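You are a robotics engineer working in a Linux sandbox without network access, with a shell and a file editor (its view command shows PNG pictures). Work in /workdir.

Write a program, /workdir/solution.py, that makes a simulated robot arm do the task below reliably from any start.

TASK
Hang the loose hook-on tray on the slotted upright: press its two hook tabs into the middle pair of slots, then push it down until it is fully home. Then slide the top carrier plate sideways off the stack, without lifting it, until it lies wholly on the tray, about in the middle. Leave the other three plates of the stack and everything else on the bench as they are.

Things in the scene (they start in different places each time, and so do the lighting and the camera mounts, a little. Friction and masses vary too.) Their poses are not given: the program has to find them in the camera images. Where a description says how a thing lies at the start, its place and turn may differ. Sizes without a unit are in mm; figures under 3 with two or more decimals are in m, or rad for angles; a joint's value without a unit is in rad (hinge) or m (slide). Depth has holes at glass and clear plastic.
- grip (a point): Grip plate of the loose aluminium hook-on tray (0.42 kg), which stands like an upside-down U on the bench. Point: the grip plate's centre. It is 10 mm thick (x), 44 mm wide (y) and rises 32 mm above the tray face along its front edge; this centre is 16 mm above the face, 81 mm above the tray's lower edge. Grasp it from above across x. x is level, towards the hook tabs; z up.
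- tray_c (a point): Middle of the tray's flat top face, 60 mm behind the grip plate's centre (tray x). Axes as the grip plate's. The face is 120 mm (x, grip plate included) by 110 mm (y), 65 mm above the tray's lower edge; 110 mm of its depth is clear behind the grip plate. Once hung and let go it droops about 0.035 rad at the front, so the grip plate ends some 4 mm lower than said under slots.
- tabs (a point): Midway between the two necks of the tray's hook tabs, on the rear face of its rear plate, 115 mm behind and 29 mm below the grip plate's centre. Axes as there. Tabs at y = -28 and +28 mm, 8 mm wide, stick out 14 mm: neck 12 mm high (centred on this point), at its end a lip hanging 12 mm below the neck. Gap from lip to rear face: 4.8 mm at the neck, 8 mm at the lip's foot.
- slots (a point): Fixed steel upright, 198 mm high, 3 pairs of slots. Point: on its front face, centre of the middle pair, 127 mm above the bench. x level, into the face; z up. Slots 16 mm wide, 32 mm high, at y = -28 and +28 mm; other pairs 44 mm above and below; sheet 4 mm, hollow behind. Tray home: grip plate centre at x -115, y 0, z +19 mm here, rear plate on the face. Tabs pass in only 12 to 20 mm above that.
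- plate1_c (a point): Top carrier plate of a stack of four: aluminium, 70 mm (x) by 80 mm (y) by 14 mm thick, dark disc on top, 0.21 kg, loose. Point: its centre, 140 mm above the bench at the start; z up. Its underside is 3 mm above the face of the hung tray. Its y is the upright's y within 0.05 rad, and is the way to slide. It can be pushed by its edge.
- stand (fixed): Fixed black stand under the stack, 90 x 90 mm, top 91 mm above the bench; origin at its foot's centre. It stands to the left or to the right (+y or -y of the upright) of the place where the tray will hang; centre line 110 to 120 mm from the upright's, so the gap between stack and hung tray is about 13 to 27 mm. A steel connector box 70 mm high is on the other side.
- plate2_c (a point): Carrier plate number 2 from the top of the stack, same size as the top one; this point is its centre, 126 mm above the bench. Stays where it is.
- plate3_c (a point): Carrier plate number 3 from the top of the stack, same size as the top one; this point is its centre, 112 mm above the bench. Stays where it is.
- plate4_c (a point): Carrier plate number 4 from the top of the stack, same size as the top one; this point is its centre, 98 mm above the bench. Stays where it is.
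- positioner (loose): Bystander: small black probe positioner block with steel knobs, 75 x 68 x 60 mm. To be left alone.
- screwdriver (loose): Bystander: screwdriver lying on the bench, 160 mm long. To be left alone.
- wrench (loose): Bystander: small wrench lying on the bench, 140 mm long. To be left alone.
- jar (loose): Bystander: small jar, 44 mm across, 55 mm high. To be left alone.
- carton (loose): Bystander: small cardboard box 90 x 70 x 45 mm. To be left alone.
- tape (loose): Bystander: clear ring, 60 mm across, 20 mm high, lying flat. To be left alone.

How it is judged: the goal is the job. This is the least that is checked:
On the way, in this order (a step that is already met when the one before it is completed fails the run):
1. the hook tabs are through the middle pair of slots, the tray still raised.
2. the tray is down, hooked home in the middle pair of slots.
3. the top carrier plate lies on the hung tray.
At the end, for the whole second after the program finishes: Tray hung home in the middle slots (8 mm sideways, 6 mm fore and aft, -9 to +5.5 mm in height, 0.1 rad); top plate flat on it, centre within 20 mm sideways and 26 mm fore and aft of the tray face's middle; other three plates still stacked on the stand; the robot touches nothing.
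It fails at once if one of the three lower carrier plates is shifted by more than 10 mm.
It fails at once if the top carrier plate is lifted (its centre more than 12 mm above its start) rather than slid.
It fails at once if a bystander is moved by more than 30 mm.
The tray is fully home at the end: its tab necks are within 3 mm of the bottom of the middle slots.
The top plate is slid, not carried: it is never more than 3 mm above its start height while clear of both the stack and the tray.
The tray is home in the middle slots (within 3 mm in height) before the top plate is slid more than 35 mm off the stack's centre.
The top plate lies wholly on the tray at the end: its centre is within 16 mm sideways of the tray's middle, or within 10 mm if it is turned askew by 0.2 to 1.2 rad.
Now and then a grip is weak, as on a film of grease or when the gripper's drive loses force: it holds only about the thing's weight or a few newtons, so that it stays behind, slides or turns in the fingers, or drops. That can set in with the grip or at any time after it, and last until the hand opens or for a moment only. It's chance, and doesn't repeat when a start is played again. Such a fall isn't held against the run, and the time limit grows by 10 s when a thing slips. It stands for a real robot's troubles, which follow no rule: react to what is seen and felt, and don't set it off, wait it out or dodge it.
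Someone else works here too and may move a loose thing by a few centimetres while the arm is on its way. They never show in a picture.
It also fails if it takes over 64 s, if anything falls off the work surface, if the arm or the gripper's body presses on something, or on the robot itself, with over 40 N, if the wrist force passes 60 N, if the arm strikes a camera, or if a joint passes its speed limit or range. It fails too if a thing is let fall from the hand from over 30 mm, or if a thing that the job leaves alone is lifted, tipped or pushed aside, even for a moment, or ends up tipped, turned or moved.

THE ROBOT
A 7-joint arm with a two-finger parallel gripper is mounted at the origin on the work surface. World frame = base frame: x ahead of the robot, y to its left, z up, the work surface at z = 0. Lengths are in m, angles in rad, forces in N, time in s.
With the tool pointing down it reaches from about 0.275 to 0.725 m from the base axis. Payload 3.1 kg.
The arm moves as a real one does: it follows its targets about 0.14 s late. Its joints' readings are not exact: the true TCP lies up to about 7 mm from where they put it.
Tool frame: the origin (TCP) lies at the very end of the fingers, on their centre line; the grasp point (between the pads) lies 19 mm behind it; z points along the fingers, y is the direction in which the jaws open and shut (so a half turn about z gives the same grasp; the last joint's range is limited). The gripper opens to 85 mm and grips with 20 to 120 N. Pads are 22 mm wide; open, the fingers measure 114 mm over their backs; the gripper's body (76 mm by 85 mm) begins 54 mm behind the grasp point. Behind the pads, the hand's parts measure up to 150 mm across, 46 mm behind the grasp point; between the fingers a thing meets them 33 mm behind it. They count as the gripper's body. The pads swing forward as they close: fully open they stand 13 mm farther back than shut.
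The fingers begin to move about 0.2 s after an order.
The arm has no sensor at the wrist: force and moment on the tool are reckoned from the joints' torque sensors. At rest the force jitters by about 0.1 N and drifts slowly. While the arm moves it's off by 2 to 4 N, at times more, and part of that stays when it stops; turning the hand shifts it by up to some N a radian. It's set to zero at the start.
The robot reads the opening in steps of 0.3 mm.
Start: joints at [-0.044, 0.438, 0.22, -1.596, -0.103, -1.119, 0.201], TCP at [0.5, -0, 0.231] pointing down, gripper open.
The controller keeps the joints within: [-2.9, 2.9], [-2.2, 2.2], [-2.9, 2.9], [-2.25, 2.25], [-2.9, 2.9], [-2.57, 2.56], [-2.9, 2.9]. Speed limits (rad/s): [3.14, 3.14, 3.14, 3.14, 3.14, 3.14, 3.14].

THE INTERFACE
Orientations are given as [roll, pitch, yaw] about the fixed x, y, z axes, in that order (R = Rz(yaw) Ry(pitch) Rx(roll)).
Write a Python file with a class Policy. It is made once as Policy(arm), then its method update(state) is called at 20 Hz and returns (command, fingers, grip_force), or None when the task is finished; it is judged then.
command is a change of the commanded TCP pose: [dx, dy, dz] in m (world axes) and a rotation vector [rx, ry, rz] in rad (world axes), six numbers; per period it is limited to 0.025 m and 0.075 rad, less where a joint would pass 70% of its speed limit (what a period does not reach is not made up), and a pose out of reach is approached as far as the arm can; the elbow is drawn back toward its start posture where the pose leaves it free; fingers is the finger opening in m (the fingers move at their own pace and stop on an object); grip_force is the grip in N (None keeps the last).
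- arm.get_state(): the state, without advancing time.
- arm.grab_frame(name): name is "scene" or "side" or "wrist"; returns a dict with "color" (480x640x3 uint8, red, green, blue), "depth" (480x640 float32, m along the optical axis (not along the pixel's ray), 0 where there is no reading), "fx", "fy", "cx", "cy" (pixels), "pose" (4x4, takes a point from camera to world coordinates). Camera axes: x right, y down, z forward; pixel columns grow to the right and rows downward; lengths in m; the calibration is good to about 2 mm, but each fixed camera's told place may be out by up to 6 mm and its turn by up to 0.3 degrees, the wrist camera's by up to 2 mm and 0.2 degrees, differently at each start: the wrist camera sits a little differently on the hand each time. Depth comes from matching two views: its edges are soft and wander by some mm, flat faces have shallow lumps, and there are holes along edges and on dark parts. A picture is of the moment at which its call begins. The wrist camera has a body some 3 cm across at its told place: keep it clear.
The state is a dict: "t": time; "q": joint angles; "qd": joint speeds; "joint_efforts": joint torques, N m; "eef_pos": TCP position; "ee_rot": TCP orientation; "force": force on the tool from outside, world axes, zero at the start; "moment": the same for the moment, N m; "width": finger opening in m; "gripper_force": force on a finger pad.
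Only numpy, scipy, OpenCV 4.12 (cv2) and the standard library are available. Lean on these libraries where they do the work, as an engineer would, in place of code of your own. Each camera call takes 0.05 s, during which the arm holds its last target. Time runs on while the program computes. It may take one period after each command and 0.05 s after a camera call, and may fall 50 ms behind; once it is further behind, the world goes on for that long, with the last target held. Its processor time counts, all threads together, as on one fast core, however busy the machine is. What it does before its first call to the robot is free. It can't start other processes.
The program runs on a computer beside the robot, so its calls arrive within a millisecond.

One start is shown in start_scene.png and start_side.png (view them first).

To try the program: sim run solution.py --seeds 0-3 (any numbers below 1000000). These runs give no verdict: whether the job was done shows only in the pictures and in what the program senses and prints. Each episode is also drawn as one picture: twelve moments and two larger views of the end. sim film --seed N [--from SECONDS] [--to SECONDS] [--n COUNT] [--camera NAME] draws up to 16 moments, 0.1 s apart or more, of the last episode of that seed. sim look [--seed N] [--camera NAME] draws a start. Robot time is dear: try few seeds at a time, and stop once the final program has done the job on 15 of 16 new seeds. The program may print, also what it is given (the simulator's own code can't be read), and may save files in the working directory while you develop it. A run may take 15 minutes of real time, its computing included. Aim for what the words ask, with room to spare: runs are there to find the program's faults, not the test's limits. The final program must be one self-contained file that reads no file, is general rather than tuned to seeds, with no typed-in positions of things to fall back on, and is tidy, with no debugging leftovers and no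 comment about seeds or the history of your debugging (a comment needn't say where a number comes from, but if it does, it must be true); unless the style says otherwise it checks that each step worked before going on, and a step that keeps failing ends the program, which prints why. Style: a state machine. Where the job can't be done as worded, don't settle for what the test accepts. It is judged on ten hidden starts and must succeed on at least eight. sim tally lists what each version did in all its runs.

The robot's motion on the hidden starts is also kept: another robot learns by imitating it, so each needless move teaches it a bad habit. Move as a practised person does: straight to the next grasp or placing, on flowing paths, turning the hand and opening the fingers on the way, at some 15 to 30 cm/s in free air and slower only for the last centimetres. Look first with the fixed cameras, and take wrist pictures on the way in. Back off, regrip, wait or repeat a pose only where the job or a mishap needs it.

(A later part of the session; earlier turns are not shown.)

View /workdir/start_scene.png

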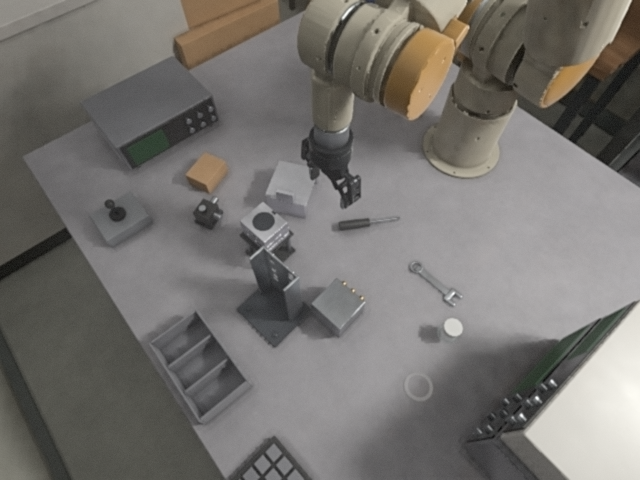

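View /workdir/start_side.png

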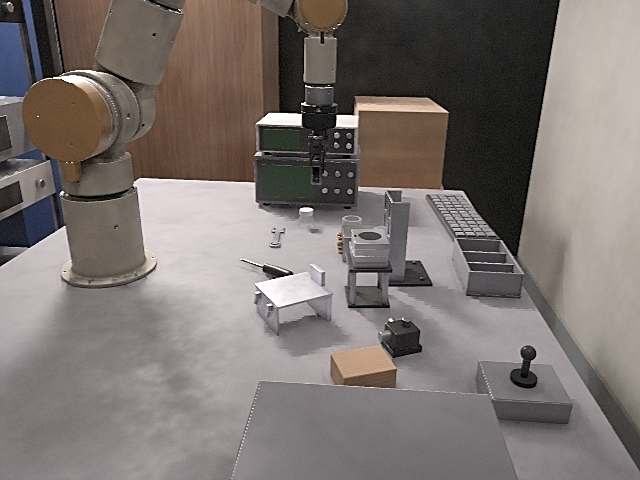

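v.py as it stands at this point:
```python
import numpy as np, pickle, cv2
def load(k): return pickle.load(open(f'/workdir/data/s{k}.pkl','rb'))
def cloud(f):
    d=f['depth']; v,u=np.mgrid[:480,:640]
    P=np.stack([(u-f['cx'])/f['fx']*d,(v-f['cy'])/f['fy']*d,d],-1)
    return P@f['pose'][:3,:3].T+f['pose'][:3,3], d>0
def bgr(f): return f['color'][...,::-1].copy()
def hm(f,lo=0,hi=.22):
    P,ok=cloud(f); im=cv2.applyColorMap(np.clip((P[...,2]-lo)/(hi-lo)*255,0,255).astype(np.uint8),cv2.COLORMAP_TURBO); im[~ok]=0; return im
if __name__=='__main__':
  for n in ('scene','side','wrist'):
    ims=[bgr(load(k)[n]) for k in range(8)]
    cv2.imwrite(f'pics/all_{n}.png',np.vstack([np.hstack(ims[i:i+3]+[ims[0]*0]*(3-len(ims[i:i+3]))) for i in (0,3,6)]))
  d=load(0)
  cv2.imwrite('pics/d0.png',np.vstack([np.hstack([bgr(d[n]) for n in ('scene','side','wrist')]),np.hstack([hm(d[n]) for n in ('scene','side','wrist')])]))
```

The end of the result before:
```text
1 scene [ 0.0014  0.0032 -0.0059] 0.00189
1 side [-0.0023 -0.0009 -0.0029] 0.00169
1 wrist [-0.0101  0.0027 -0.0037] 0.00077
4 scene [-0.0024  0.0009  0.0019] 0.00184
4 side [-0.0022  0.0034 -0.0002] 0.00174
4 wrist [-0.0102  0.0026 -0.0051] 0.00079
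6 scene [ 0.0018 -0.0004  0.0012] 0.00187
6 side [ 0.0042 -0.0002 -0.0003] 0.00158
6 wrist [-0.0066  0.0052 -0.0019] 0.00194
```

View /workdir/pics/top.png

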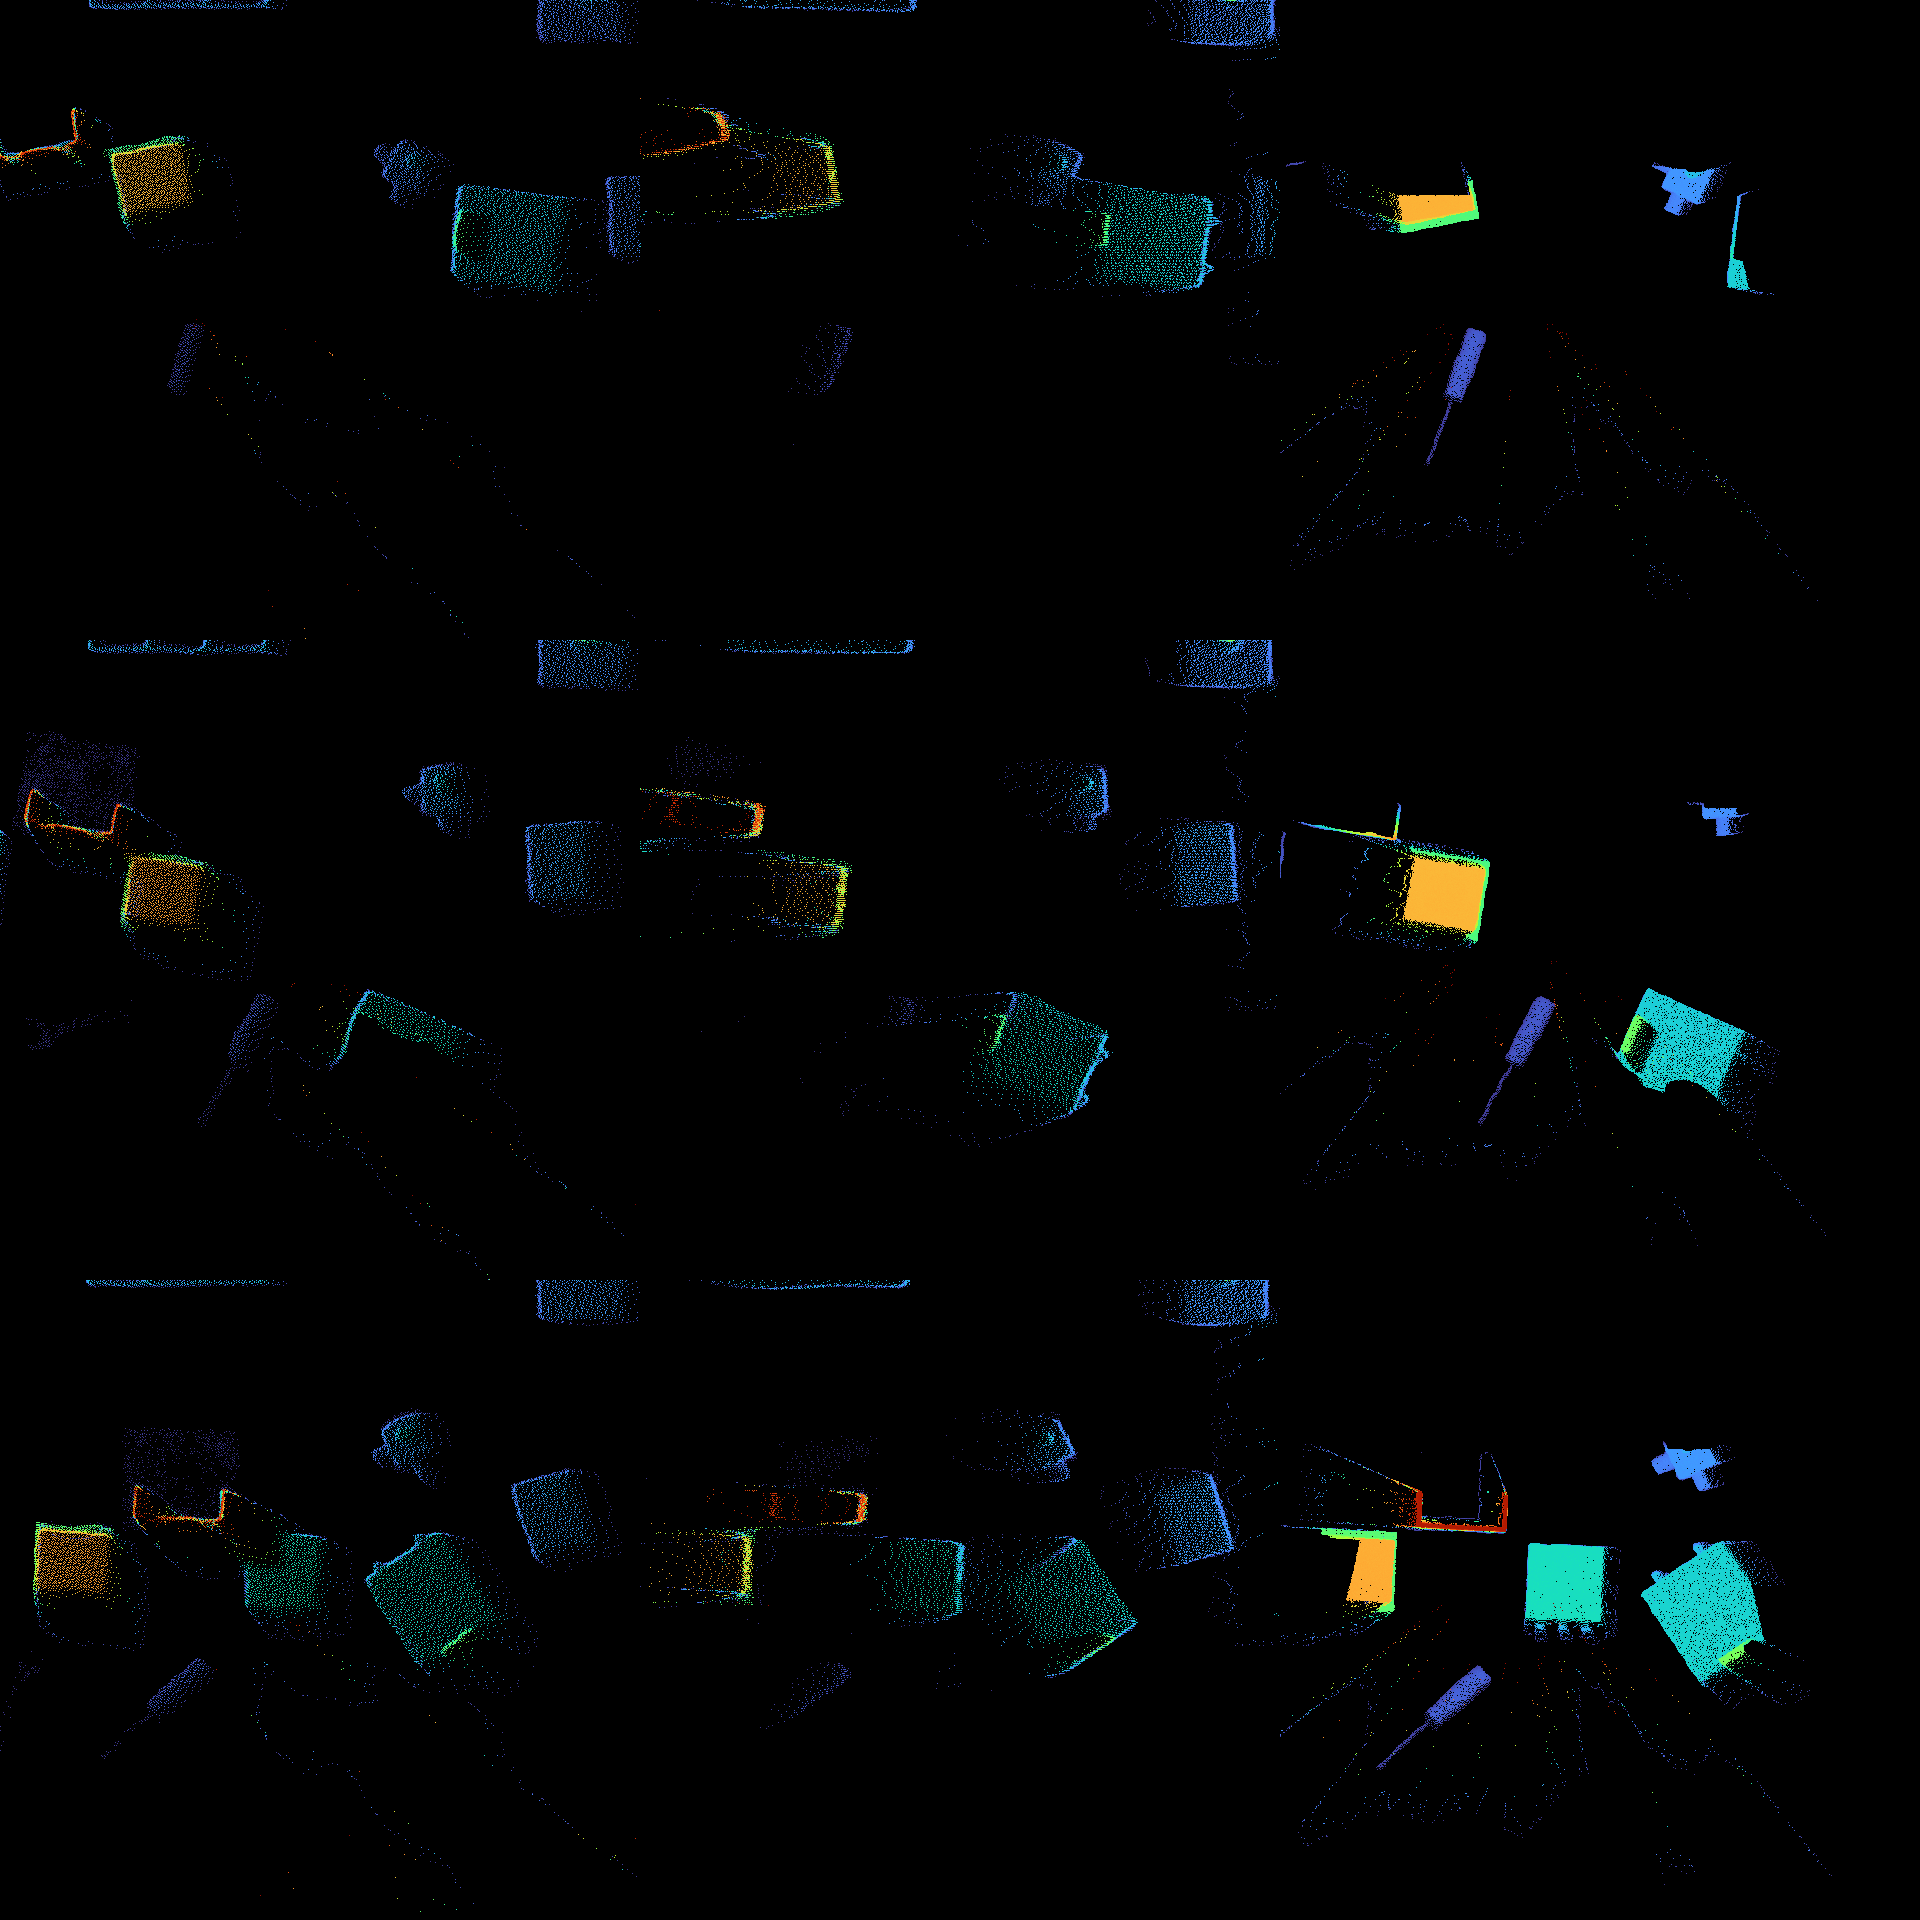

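```bash
cd /workdir; cat > per.py <<'E'
import math
import cv2
import numpy as np
from scipy.spatial.transform import Rotation

def rot_z(a):
    c, s = math.cos(a), math.sin(a)
    return np.array([[c, -s, 0], [s, c, 0], [0, 0, 1.0]])

def surface_points(frame, step=1):
    depth = frame["depth"]
    kernel = np.ones((3, 3), np.uint8)
    near = cv2.erode(np.where(depth > 0, depth, np.float32(9)), kernel)
    spread = cv2.dilate(depth, kernel) - near
    good = (depth > 0) & (depth < 1.6) & (spread < 0.002 + 9 * depth / frame["fx"])
    v, u = np.nonzero(good[::step, ::step])
    v, u = v * step, u * step
    d = depth[v, u]
    cam = np.stack([(u - frame["cx"]) / frame["fx"] * d, (v - frame["cy"]) / frame["fy"] * d, d], 1)
    return cam @ frame["pose"][:3, :3].T + frame["pose"][:3, 3]

def level(p):
    b = p[::7]
    b = b[(abs(b[:, 2]) < 0.015) & (np.hypot(b[:, 0], b[:, 1]) < 0.8)]
    A = np.c_[b[:, :2], np.ones(len(b))]
    keep = abs(b[:,2]-np.median(b[:,2]))<.005
    for _ in range(4):
        c = np.linalg.lstsq(A[keep], b[keep, 2], rcond=None)[0]
        r = b[:, 2] - A @ c
        keep = abs(r) < 2.5 * r[keep].std()
    p = p.copy(); p[:, 2] -= p[:, :2] @ c[:2] + c[2]
    return p

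CELL=.003; X0,Y0=0.1,-0.75; NX,NY=250,500
def hmap(p):
    p=p[(p[:,2]<.21)&(p[:,2]>-.02)]
    i=((p[:,0]-X0)/CELL).astype(int); j=((p[:,1]-Y0)/CELL).astype(int)
    m=(i>=0)&(i<NX)&(j>=0)&(j<NY)
    H=np.full((NX,NY),-1,np.float32); np.maximum.at(H,(i[m],j[m]),p[m,2].astype(np.float32))
    return np.where(H>-1,H,cv2.dilate(H,np.ones((3,3),np.uint8)))
def grid(x0,x1,y0,y1,z,s):
    x,y=np.meshgrid(np.linspace(x0,x1,max(1,round((x1-x0)/s)+1)),np.linspace(y0,y1,max(1,round((y1-y0)/s)+1)))
    return np.c_[x.ravel(),y.ravel(),np.full(x.size,z)]
def ring(x0,x1,y0,y1,z,s):
    g=grid(x0,x1,y0,y1,z,s); return g[np.isin(g[:,0],(x0,x1))|np.isin(g[:,1],(y0,y1))]
E
cat > t2.py <<'E'
from v import *; from per import *
import time
ims=[]
for k in range(8):
    d=load(k); t=time.time()
    p=np.vstack([level(surface_points(d[n])) for n in ('scene','side')]); H=hmap(p); print(time.time()-t)
    im=cv2.applyColorMap(np.clip(H/.21*255,0,255).astype(np.uint8),cv2.COLORMAP_TURBO); im[H<=-1]=0
    ims.append(cv2.resize(im[::-1,::-1][:220,140:460],None,fx=2,fy=2,interpolation=0))
ims.append(ims[0]*0)
cv2.imwrite('pics/top.png',np.vstack([np.hstack(ims[i:i+3]) for i in (0,3,6)]))
E
python3 t2.py
```

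View /workdir/pics/top.png

```text
0.775815486907959
0.23122406005859375
0.23360872268676758
0.13458013534545898
0.1266622543334961
0.1564023494720459
0.06084465980529785
0.05876636505126953
```

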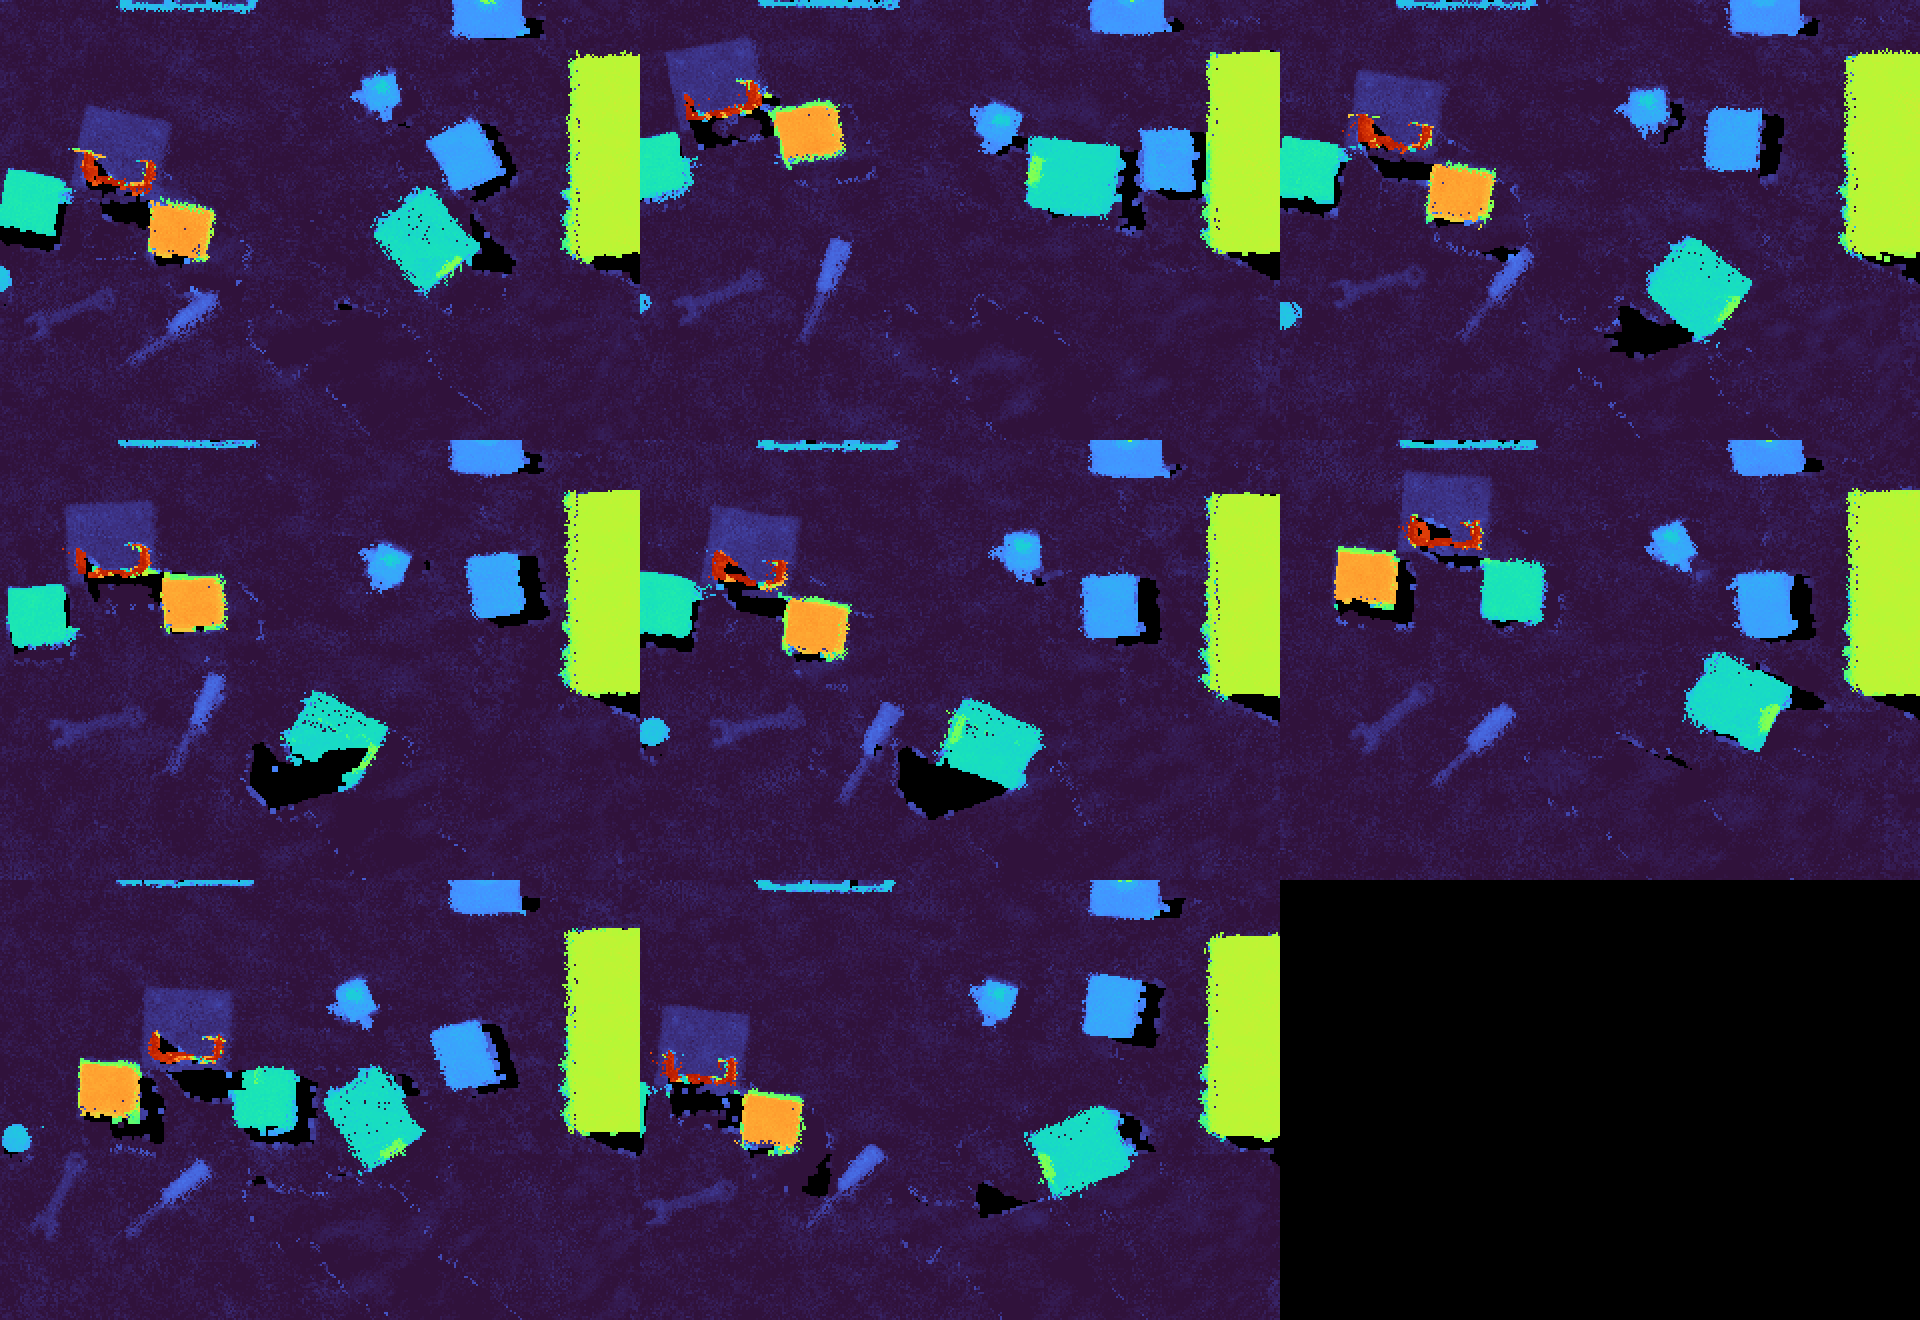

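```bash
cd /workdir; cat > per.py <<'E'
import math
import cv2
import numpy as np
from scipy.spatial.transform import Rotation
cv2.setNumThreads(1)

def pose(xyz, yaw=0.0):
    c, s = math.cos(yaw), math.sin(yaw)
    return np.array([[c, -s, 0, xyz[0]], [s, c, 0, xyz[1]], [0, 0, 1, xyz[2]], [0, 0, 0, 1.0]])
def yaw_of(T): return math.atan2(T[1, 0], T[0, 0])
def apply(T, p):
    p=np.asarray(p,float)
    if p.ndim==1 or len(p)<2: return p@T[:3,:3].T+T[:3,3]
    return cv2.transform(p[:, None], T[:3])[:, 0]
inv=np.linalg.inv
def surface_points(frame, step=1):
    depth = frame["depth"]
    kernel = np.ones((3, 3), np.uint8)
    near = cv2.erode(np.where(depth > 0, depth, np.float32(9)), kernel)
    spread = cv2.dilate(depth, kernel) - near
    good = (depth > 0) & (depth < 1.6) & (spread < 0.002 + 9 * depth / frame["fx"])
    v, u = np.nonzero(good[::step, ::step])
    v, u = v * step, u * step
    d = depth[v, u]
    cam = np.stack([(u - frame["cx"]) / frame["fx"] * d, (v - frame["cy"]) / frame["fy"] * d, d], 1)
    return apply(frame["pose"],cam)

def levelling(p, pivot):
    b = p[(abs(p[:, 2]) < 0.015)]
    b = b[::max(1,len(b)//3000)]
    b = b[np.hypot(b[:, 0], b[:, 1]) < 0.85]
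    A = np.c_[b[:, :2]-pivot[:2], np.ones(len(b))]
    keep = abs(b[:,2]-np.median(b[:,2]))<.004
    for _ in range(4):
        c = np.linalg.solve(A[keep].T@A[keep], A[keep].T@b[keep, 2])
        r = b[:, 2] - A @ c
        keep = abs(r) < 2.5 * r[keep].std()
    T=np.eye(4); T[:3,:3]=Rotation.from_rotvec([-c[1],c[0],0]).as_matrix()
    T[:3,3]=pivot-T[:3,:3]@pivot-[0,0,c[2]]
    return T

CELL=.003; X0,Y0=0.05,-0.75; NX,NY=270,500
def hmap(p):
    p=p[(p[:,2]<.21)&(p[:,2]>-.02)]
    i=((p[:,0]-X0)/CELL).astype(int); j=((p[:,1]-Y0)/CELL).astype(int)
    m=(i>=0)&(i<NX)&(j>=0)&(j<NY)
    H=np.full((NX,NY),-1,np.float32); np.maximum.at(H,(i[m],j[m]),p[m,2].astype(np.float32))
    return np.where(H>-1,H,cv2.dilate(H,np.ones((3,3),np.uint8)))
def grid(x0,x1,y0,y1,s):
    x,y=np.meshgrid(np.linspace(x0,x1,round((x1-x0)/s)+1),np.linspace(y0,y1,round((y1-y0)/s)+1))
    return np.c_[x.ravel(),y.ravel()]
def ring(x0,x1,y0,y1,s):
    g=grid(x0,x1,y0,y1,s); return g[np.isin(g[:,0],(x0,x1))|np.isin(g[:,1],(y0,y1))]
def search(H,parts,yaws,window):
    lo,hi=parts[0][1:3]
    cover=cv2.blur(((H>lo)&(H<hi)).astype(np.float32),(window,window))
    c=np.argwhere(cover[::2,::2]>0.5)*2
    best=(-9,)
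    maps=[(((H>lo)&(H<hi))+.4*(H<-.5)).ravel() for _,lo,hi,_ in parts]
    for yaw in yaws:
        R=pose((0,0,0),yaw)[:2,:2]; sc=0
        for (xy,_,_,w),m in zip(parts,maps):
            o=np.rint(xy@R.T/CELL).astype(int)
            sc=sc+w*m.take((c@[NY,1])[:,None]+o@[NY,1],mode='clip').mean(1)
        k=sc.argmax()
        if sc[k]>best[0]: best=(sc[k],(c[k]+.5)*CELL+[X0,Y0],yaw)
    return best
TRAY_T=[(grid(-.044,.054,-.049,.049,.014),.057,.073,1),(grid(-.057,-.051,-.016,.016,.006),.078,.106,.5),(ring(-.07,.072,-.064,.064,.012),.057,.21,-1)]
PLATE_T=[(grid(-.03,.03,-.035,.035,.01),.139,.156,1),(ring(-.043,.043,-.048,.048,.008),.139,.21,-1)]
UP_T=[(np.vstack([grid(0,0,-.045,.045,.006),grid(.005,.033,.045,.045,.006),grid(.005,.033,-.045,-.045,.006)]),.17,.21,1),(ring(-.012,.052,-.062,.062,.008),.16,.21,-1)]
def boxes(*b):
    b=np.array(b,float).reshape(-1,3,2)/1000; return b.mean(2),(b[...,1]-b[...,0])/2
TRAY=boxes([-5,5,-22,22,-16,16],[-5,115,-55,55,-21,-16],[110,115,-55,55,-81,-16],[-5,0,-55,55,-81,-16],[115,129,24,32,-35,-23],[115,129,-32,-24,-35,-23])
PLATE=boxes([-35,35,-40,40,-7,7])
UP=boxes([0,4,-48,48,-120,71],[0,40,44,48,-120,71],[0,40,-48,-44,-120,71])
def sdf(model,p):
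    c,h=model
    o=p[:,None]-c; q=abs(o)-h
    out=np.maximum(q,0); n=np.sqrt((out*out).sum(2))
    d=n+np.minimum(q.max(2),0)
    k=d.argmin(1); i=np.arange(len(p))
    q,o,out,n=q[i,k],o[i,k],out[i,k],n[i,k]
    g=np.where(n[:,None]>0,out/(n[:,None]+1e-12),np.eye(3)[q.argmax(1)])*np.sign(o)
    return d[i,k],g
def fit(model,T,p,scales,free=(0,1,2,5),n=3000):
    c,h=model; free=list(free)
    l=apply(inv(T),p); m=((l>(c-h).min(0)-.015)&(l<(c+h).max(0)+.015)).all(1); p=p[m]
    p=p[::max(1,len(p)//n)]
    for s in scales:
        l=apply(inv(T),p); d,g=sdf(model,l)
        w=np.maximum(1-(d/s)**2,0)**2
        J=np.c_[g,np.cross(l,g)][:,free]
        x=np.zeros(6); x[free]=np.linalg.solve((J.T*w)@J+np.diag(np.array([1,1,1,.003,.003,.003])[free]),(J.T*w)@d)
        D=pose(x[:3]); D[:3,:3]=Rotation.from_rotvec(x[3:]).as_matrix(); T=T@D
    return T,int((abs(d)<s/2).sum())
def survey(frames):
    ps=[]
    for f in frames:
        p=surface_points(f); ps.append(apply(levelling(p,np.array([.5,0,0])),p))
    p=np.vstack(ps); H=hmap(p); p=p[p[:,2]>.02]
    sc=[.012]*5+[.007]*5
    s1,xy,yaw=search(H,TRAY_T,np.arange(-18,18)*math.pi/18,21)
    tray,n=fit(TRAY,pose([*xy,.081],yaw)@pose([-.055,0,0]),p,sc,(0,1,5))
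    s2,xy,yaw=search(H,UP_T,np.arange(-18,18)*math.pi/18,1)
    up,n=fit(UP,pose([*xy,.127],yaw),p[p[:,2]>.075],sc,(0,1,5))
    s3,xy,yaw=search(H,PLATE_T,[yaw_of(up)],15)
    pl,n=fit(PLATE,pose([*xy,.14],yaw),p,sc,(0,1))
    return tray,up,pl,(s1,s2,s3)
def show(T): return np.r_[T[:3,3]*1000,Rotation.from_matrix(T[:3,:3]).as_euler('xyz',degrees=True)].round(1)
E
cat > t2.py <<'E'
from v import *; from per import *
import time
np.set_printoptions(suppress=True,linewidth=200)
for k in range(8):
    d=load(k); t=time.process_time()
    tray,up,pl,s=survey([d['scene'],d['side']])
    print(k,round(time.process_time()-t,2),np.round(s,2),show(tray)[[0,1,5]],show(up)[[0,1,5]],show(inv(up)@pl)[:2])
E
python3 t2.py
```

```text
0 1.51 [1.3  0.88 0.84] [ 448.6 -340.8   40.5] [574.  156.5  -8.9] [ -58.  -104.4]
1 0.28 [1.42 0.75 0.93] [ 592.2 -263.4  -97. ] [  80.3    5.5 -175.5] [-576.2  -26.4]
2 1.62 [1.41 0.78 0.91] [ 386.2 -340.4   51.8] [633.8 163.6 -12.8] [ -47.8 -115.9]
3 0.26 [1.07 0.72 0.83] [ 372.  -218.5   58.3] [ 80.3 -15.2 170.5] [-508.2 -141.6]
4 0.53 [1.19 0.8  0.83] [ 411.6 -143.1 -113.2] [56.3 -5.3  3.1] [517.8  43.2]
5 0.77 [1.42 0.9  0.81] [ 431.3 -402.9   62. ] [692.5  84.5  -1.2] [-52.1 118. ]
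6 0.26 [1.33 0.78 0.89] [ 446.5 -260.1   33.9] [59.8 -3.3 -2.3] [468.4 190.6]
7 0.27 [1.41 0.88 0.87] [ 421.8 -278.1  -66.8] [550.8 239.7  -1.3] [ -60.4 -108.3]
```

```bash
cd /workdir; python3 - <<'E'
s=open('per.py').read()
s=s.replace("def search(H,parts,yaws,window):","def search(H,parts,yaws,window,near=None):").replace("    best=(-9,)","    if near is not None: c=c[np.hypot(*((c*CELL+[X0,Y0])-near).T)<.18]\n    best=(-9,)")
s=s.replace("p=np.vstack(ps);","p=np.vstack(ps); p=p[np.hypot(p[:,0],p[:,1])>.2];")
s=s.replace("    s2,xy,yaw=search(H,UP_T,np.arange(-18,18)*math.pi/18,1)","    s3,pxy,yaw=search(H,PLATE_T,np.arange(18)*math.pi/18,15)\n    s2,xy,yaw=search(H,UP_T,np.arange(-18,18)*math.pi/18,1,pxy)")
s=s.replace("    s3,xy,yaw=search(H,PLATE_T,[yaw_of(up)],15)\n    pl,n=fit(PLATE,pose([*xy,.14],yaw)","    pl,n=fit(PLATE,pose([*pxy,.14],yaw_of(up))")
open('per.py','w').write(s)
E
OPENBLAS_NUM_THREADS=1 python3 t2.py
cat > ex_tail.py <<'E'
import pickle,time
def smooth(s): s=min(max(s,0),1); return s*s*(3-2*s)
def hand_rot(v): return Rotation.from_rotvec([v[4],v[5],0])*Rotation.from_euler('xyz',[math.pi,0,v[3]])
class Policy:
    def __init__(s,arm):
        s.arm=arm; s.g=s.run(); s.moves=[]; s.log=[]; s.pics=[]; s.fing=.085; s.base=None
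    def go(s,goal,T):
        goal=np.r_[goal,0,0]; s.moves.append((s.t,T,goal-s.goal)); s.goal=goal
    def wait(s,T):
        t=s.t
        while s.t<t+T: yield
    def pic(s,name,cam='wrist'):
        s.pics.append((name,s.st,s.arm.grab_frame(cam)))
    def run(s):
        t=time.process_time()
        tray,up,pl,sc=survey([s.arm.grab_frame(n) for n in('scene','side')]); s.est=(tray,up,pl)
        print(time.process_time()-t,show(tray),show(up),show(pl))
        yield
        th=yaw_of(tray); sg=1 if th<0 else -1
        s.go([*tray[:2,3],.18,th+sg*math.pi/2],1.8)
        yield from s.wait(1.2); s.pic('a0'); yield from s.wait(.3); s.pic('a1'); yield from s.wait(.8); s.pic('a2')
        s.fing=.045
        s.go([*tray[:2,3],.125,th+sg*math.pi/2],.6); yield from s.wait(1); s.pic('a3')
        f=s.pics[-1][2]; p=surface_points(f,2); L=levelling(p,s.st['eef_pos']); 
        tr,n=fit(TRAY,tray,apply(L,p),[.012]*5+[.005]*5,(0,1,5)); print(show(tr),n,show(L)); tr=inv(L)@tr
        yield
        s.go([*tr[:2,3],tr[2,3]-.010,yaw_of(tr)+sg*math.pi/2],.7); yield from s.wait(1.1); s.pic('a4')
        s.fing=0; yield from s.wait(1); s.pic('g0')
        s.go(s.goal[:4]+[0,0,.09,0],.8); yield from s.wait(1.3); s.pic('g1');s.pic('g1s','side')
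        q=apply(up,[-.25,0,0]); y=yaw_of(up)+sg*math.pi/2
        s.go([*q[:2],s.goal[2],y],2.2); yield from s.wait(2.7); s.pic('u0')
        for i,x in enumerate((-.2,-.17,-.145)):
            q=apply(up,[x,0,0]); s.go([*q[:2],.152,y],.6); yield from s.wait(1); s.pic(f'u{i+1}')
        s.pic('us','side'); s.pic('uc','scene')
    def update(s,st):
        s.st=st; s.t=st['t']
        if s.base is None:
            s.base=np.r_[st['eef_pos'],st['ee_rot'][2],0,0]; s.goal=s.base.copy(); s.p=st['eef_pos'].copy(); s.R=Rotation.from_euler('xyz',st['ee_rot'])
        try: next(s.g)
        except StopIteration:
            pickle.dump((s.est,s.log,s.pics),open(f'/workdir/data/ex{int(s.est[0][0,3]*100)}.pkl','wb')); return None
        ref=s.base+sum(d*smooth((s.t+.05-t0)/T) for t0,T,d in s.moves)
        dp=ref[:3]-s.p; dr=(hand_rot(ref)*s.R.inv()).as_rotvec()
        dp*=min(1,.025/(np.linalg.norm(dp)+1e-9)); dr*=min(1,.075/(np.linalg.norm(dr)+1e-9))
        s.p=s.p+dp; s.R=Rotation.from_rotvec(dr)*s.R
        s.log.append((st,ref,s.p.copy()))
        return np.r_[dp,dr],s.fing,100
E
cat per.py ex_tail.py > ex.py; sim run ex.py --seeds 0-1; ls data pics
```

```text
0 1.32 [1.3  0.88 0.88] [ 448.6 -340.8   40.5] [574.  156.5  -8.9] [ -58.  -104.4]
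1 0.53 [1.42 0.67 0.94] [ 592.2 -263.4  -97. ] [682.9 198.7  16.5] [ -64.3 -107.7]
2 0.64 [1.41 0.78 0.87] [ 386.2 -340.4   51.8] [633.8 163.6 -12.8] [ -47.8 -115.9]
3 1.1 [1.07 0.66 0.93] [ 372.  -218.5   58.3] [649.8 157.4   5.2] [ -55.9 -112.1]
4 0.35 [1.19 0.66 0.86] [ 411.6 -143.1 -113.2] [639.  170.3 -11.3] [ -50.4 -115.4]
5 0.73 [1.42 0.9  0.83] [ 431.3 -402.9   62. ] [692.5  84.5  -1.2] [-52.1 118. ]
6 0.3 [1.33 0.71 0.92] [ 446.5 -260.1   33.9] [582.4  50.8   0. ] [-46.6 117.2]
7 0.3 [1.41 0.88 0.93] [ 421.8 -278.1  -66.8] [550.8 239.7  -1.3] [ -60.4 -108.3]
seed 0: ran (14.83 s, 0.63 s of it while the program computed)
  peaks (forces smoothed over 0.04 s; joint_speed as a share of its limit): {'wrist_N': 7.66, 'joint_speed': 0.54}
  printed:
    5.586096505 [ 445.  -344.3   81.     0.     0.    40.4] [573.8 155.8 127.    0.    0.   -7. ] [500.1  61.6 140.    0.    0.   -7. ]
    [ 444.5 -341.2   81.     0.     0.    38.9] 2703 [ 0.5 -1.4 -1.7 -0.6 -0.2  0. ]
seed 1: ran (14.33 s, 0.18 s of it while the program computed)
  peaks (forces smoothed over 0.04 s; joint_speed as a share of its limit): {'wrist_N': 8.32, 'joint_speed': 0.25}
  printed:
    2.471397294 [ 592.6 -263.2   81.     0.     0.   -97.2] [682.5 199.1 127.    0.    0.   16.2] [650.9  77.4 140.    0.    0.   16.2]
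    [ 591.7 -259.8   81.     0.     0.   -96.9] 2715 [ 1.  -1.1 -2.5 -0.5 -0.4  0. ]
seed 0 drawn, picture: /workdir/pics/film_10_0.png
seed 1 drawn, picture: /workdir/pics/film_10_1.png
2 run
data:
ex44.pkl
ex59.pkl
s0.pkl
s1.pkl
s2.pkl
s3.pkl
s4.pkl
s5.pkl
s6.pkl
s7.pkl

pics:
all_scene.png
all_side.png
all_wrist.png
d0.png
film_10_0.png
film_10_1.png
top.png
```

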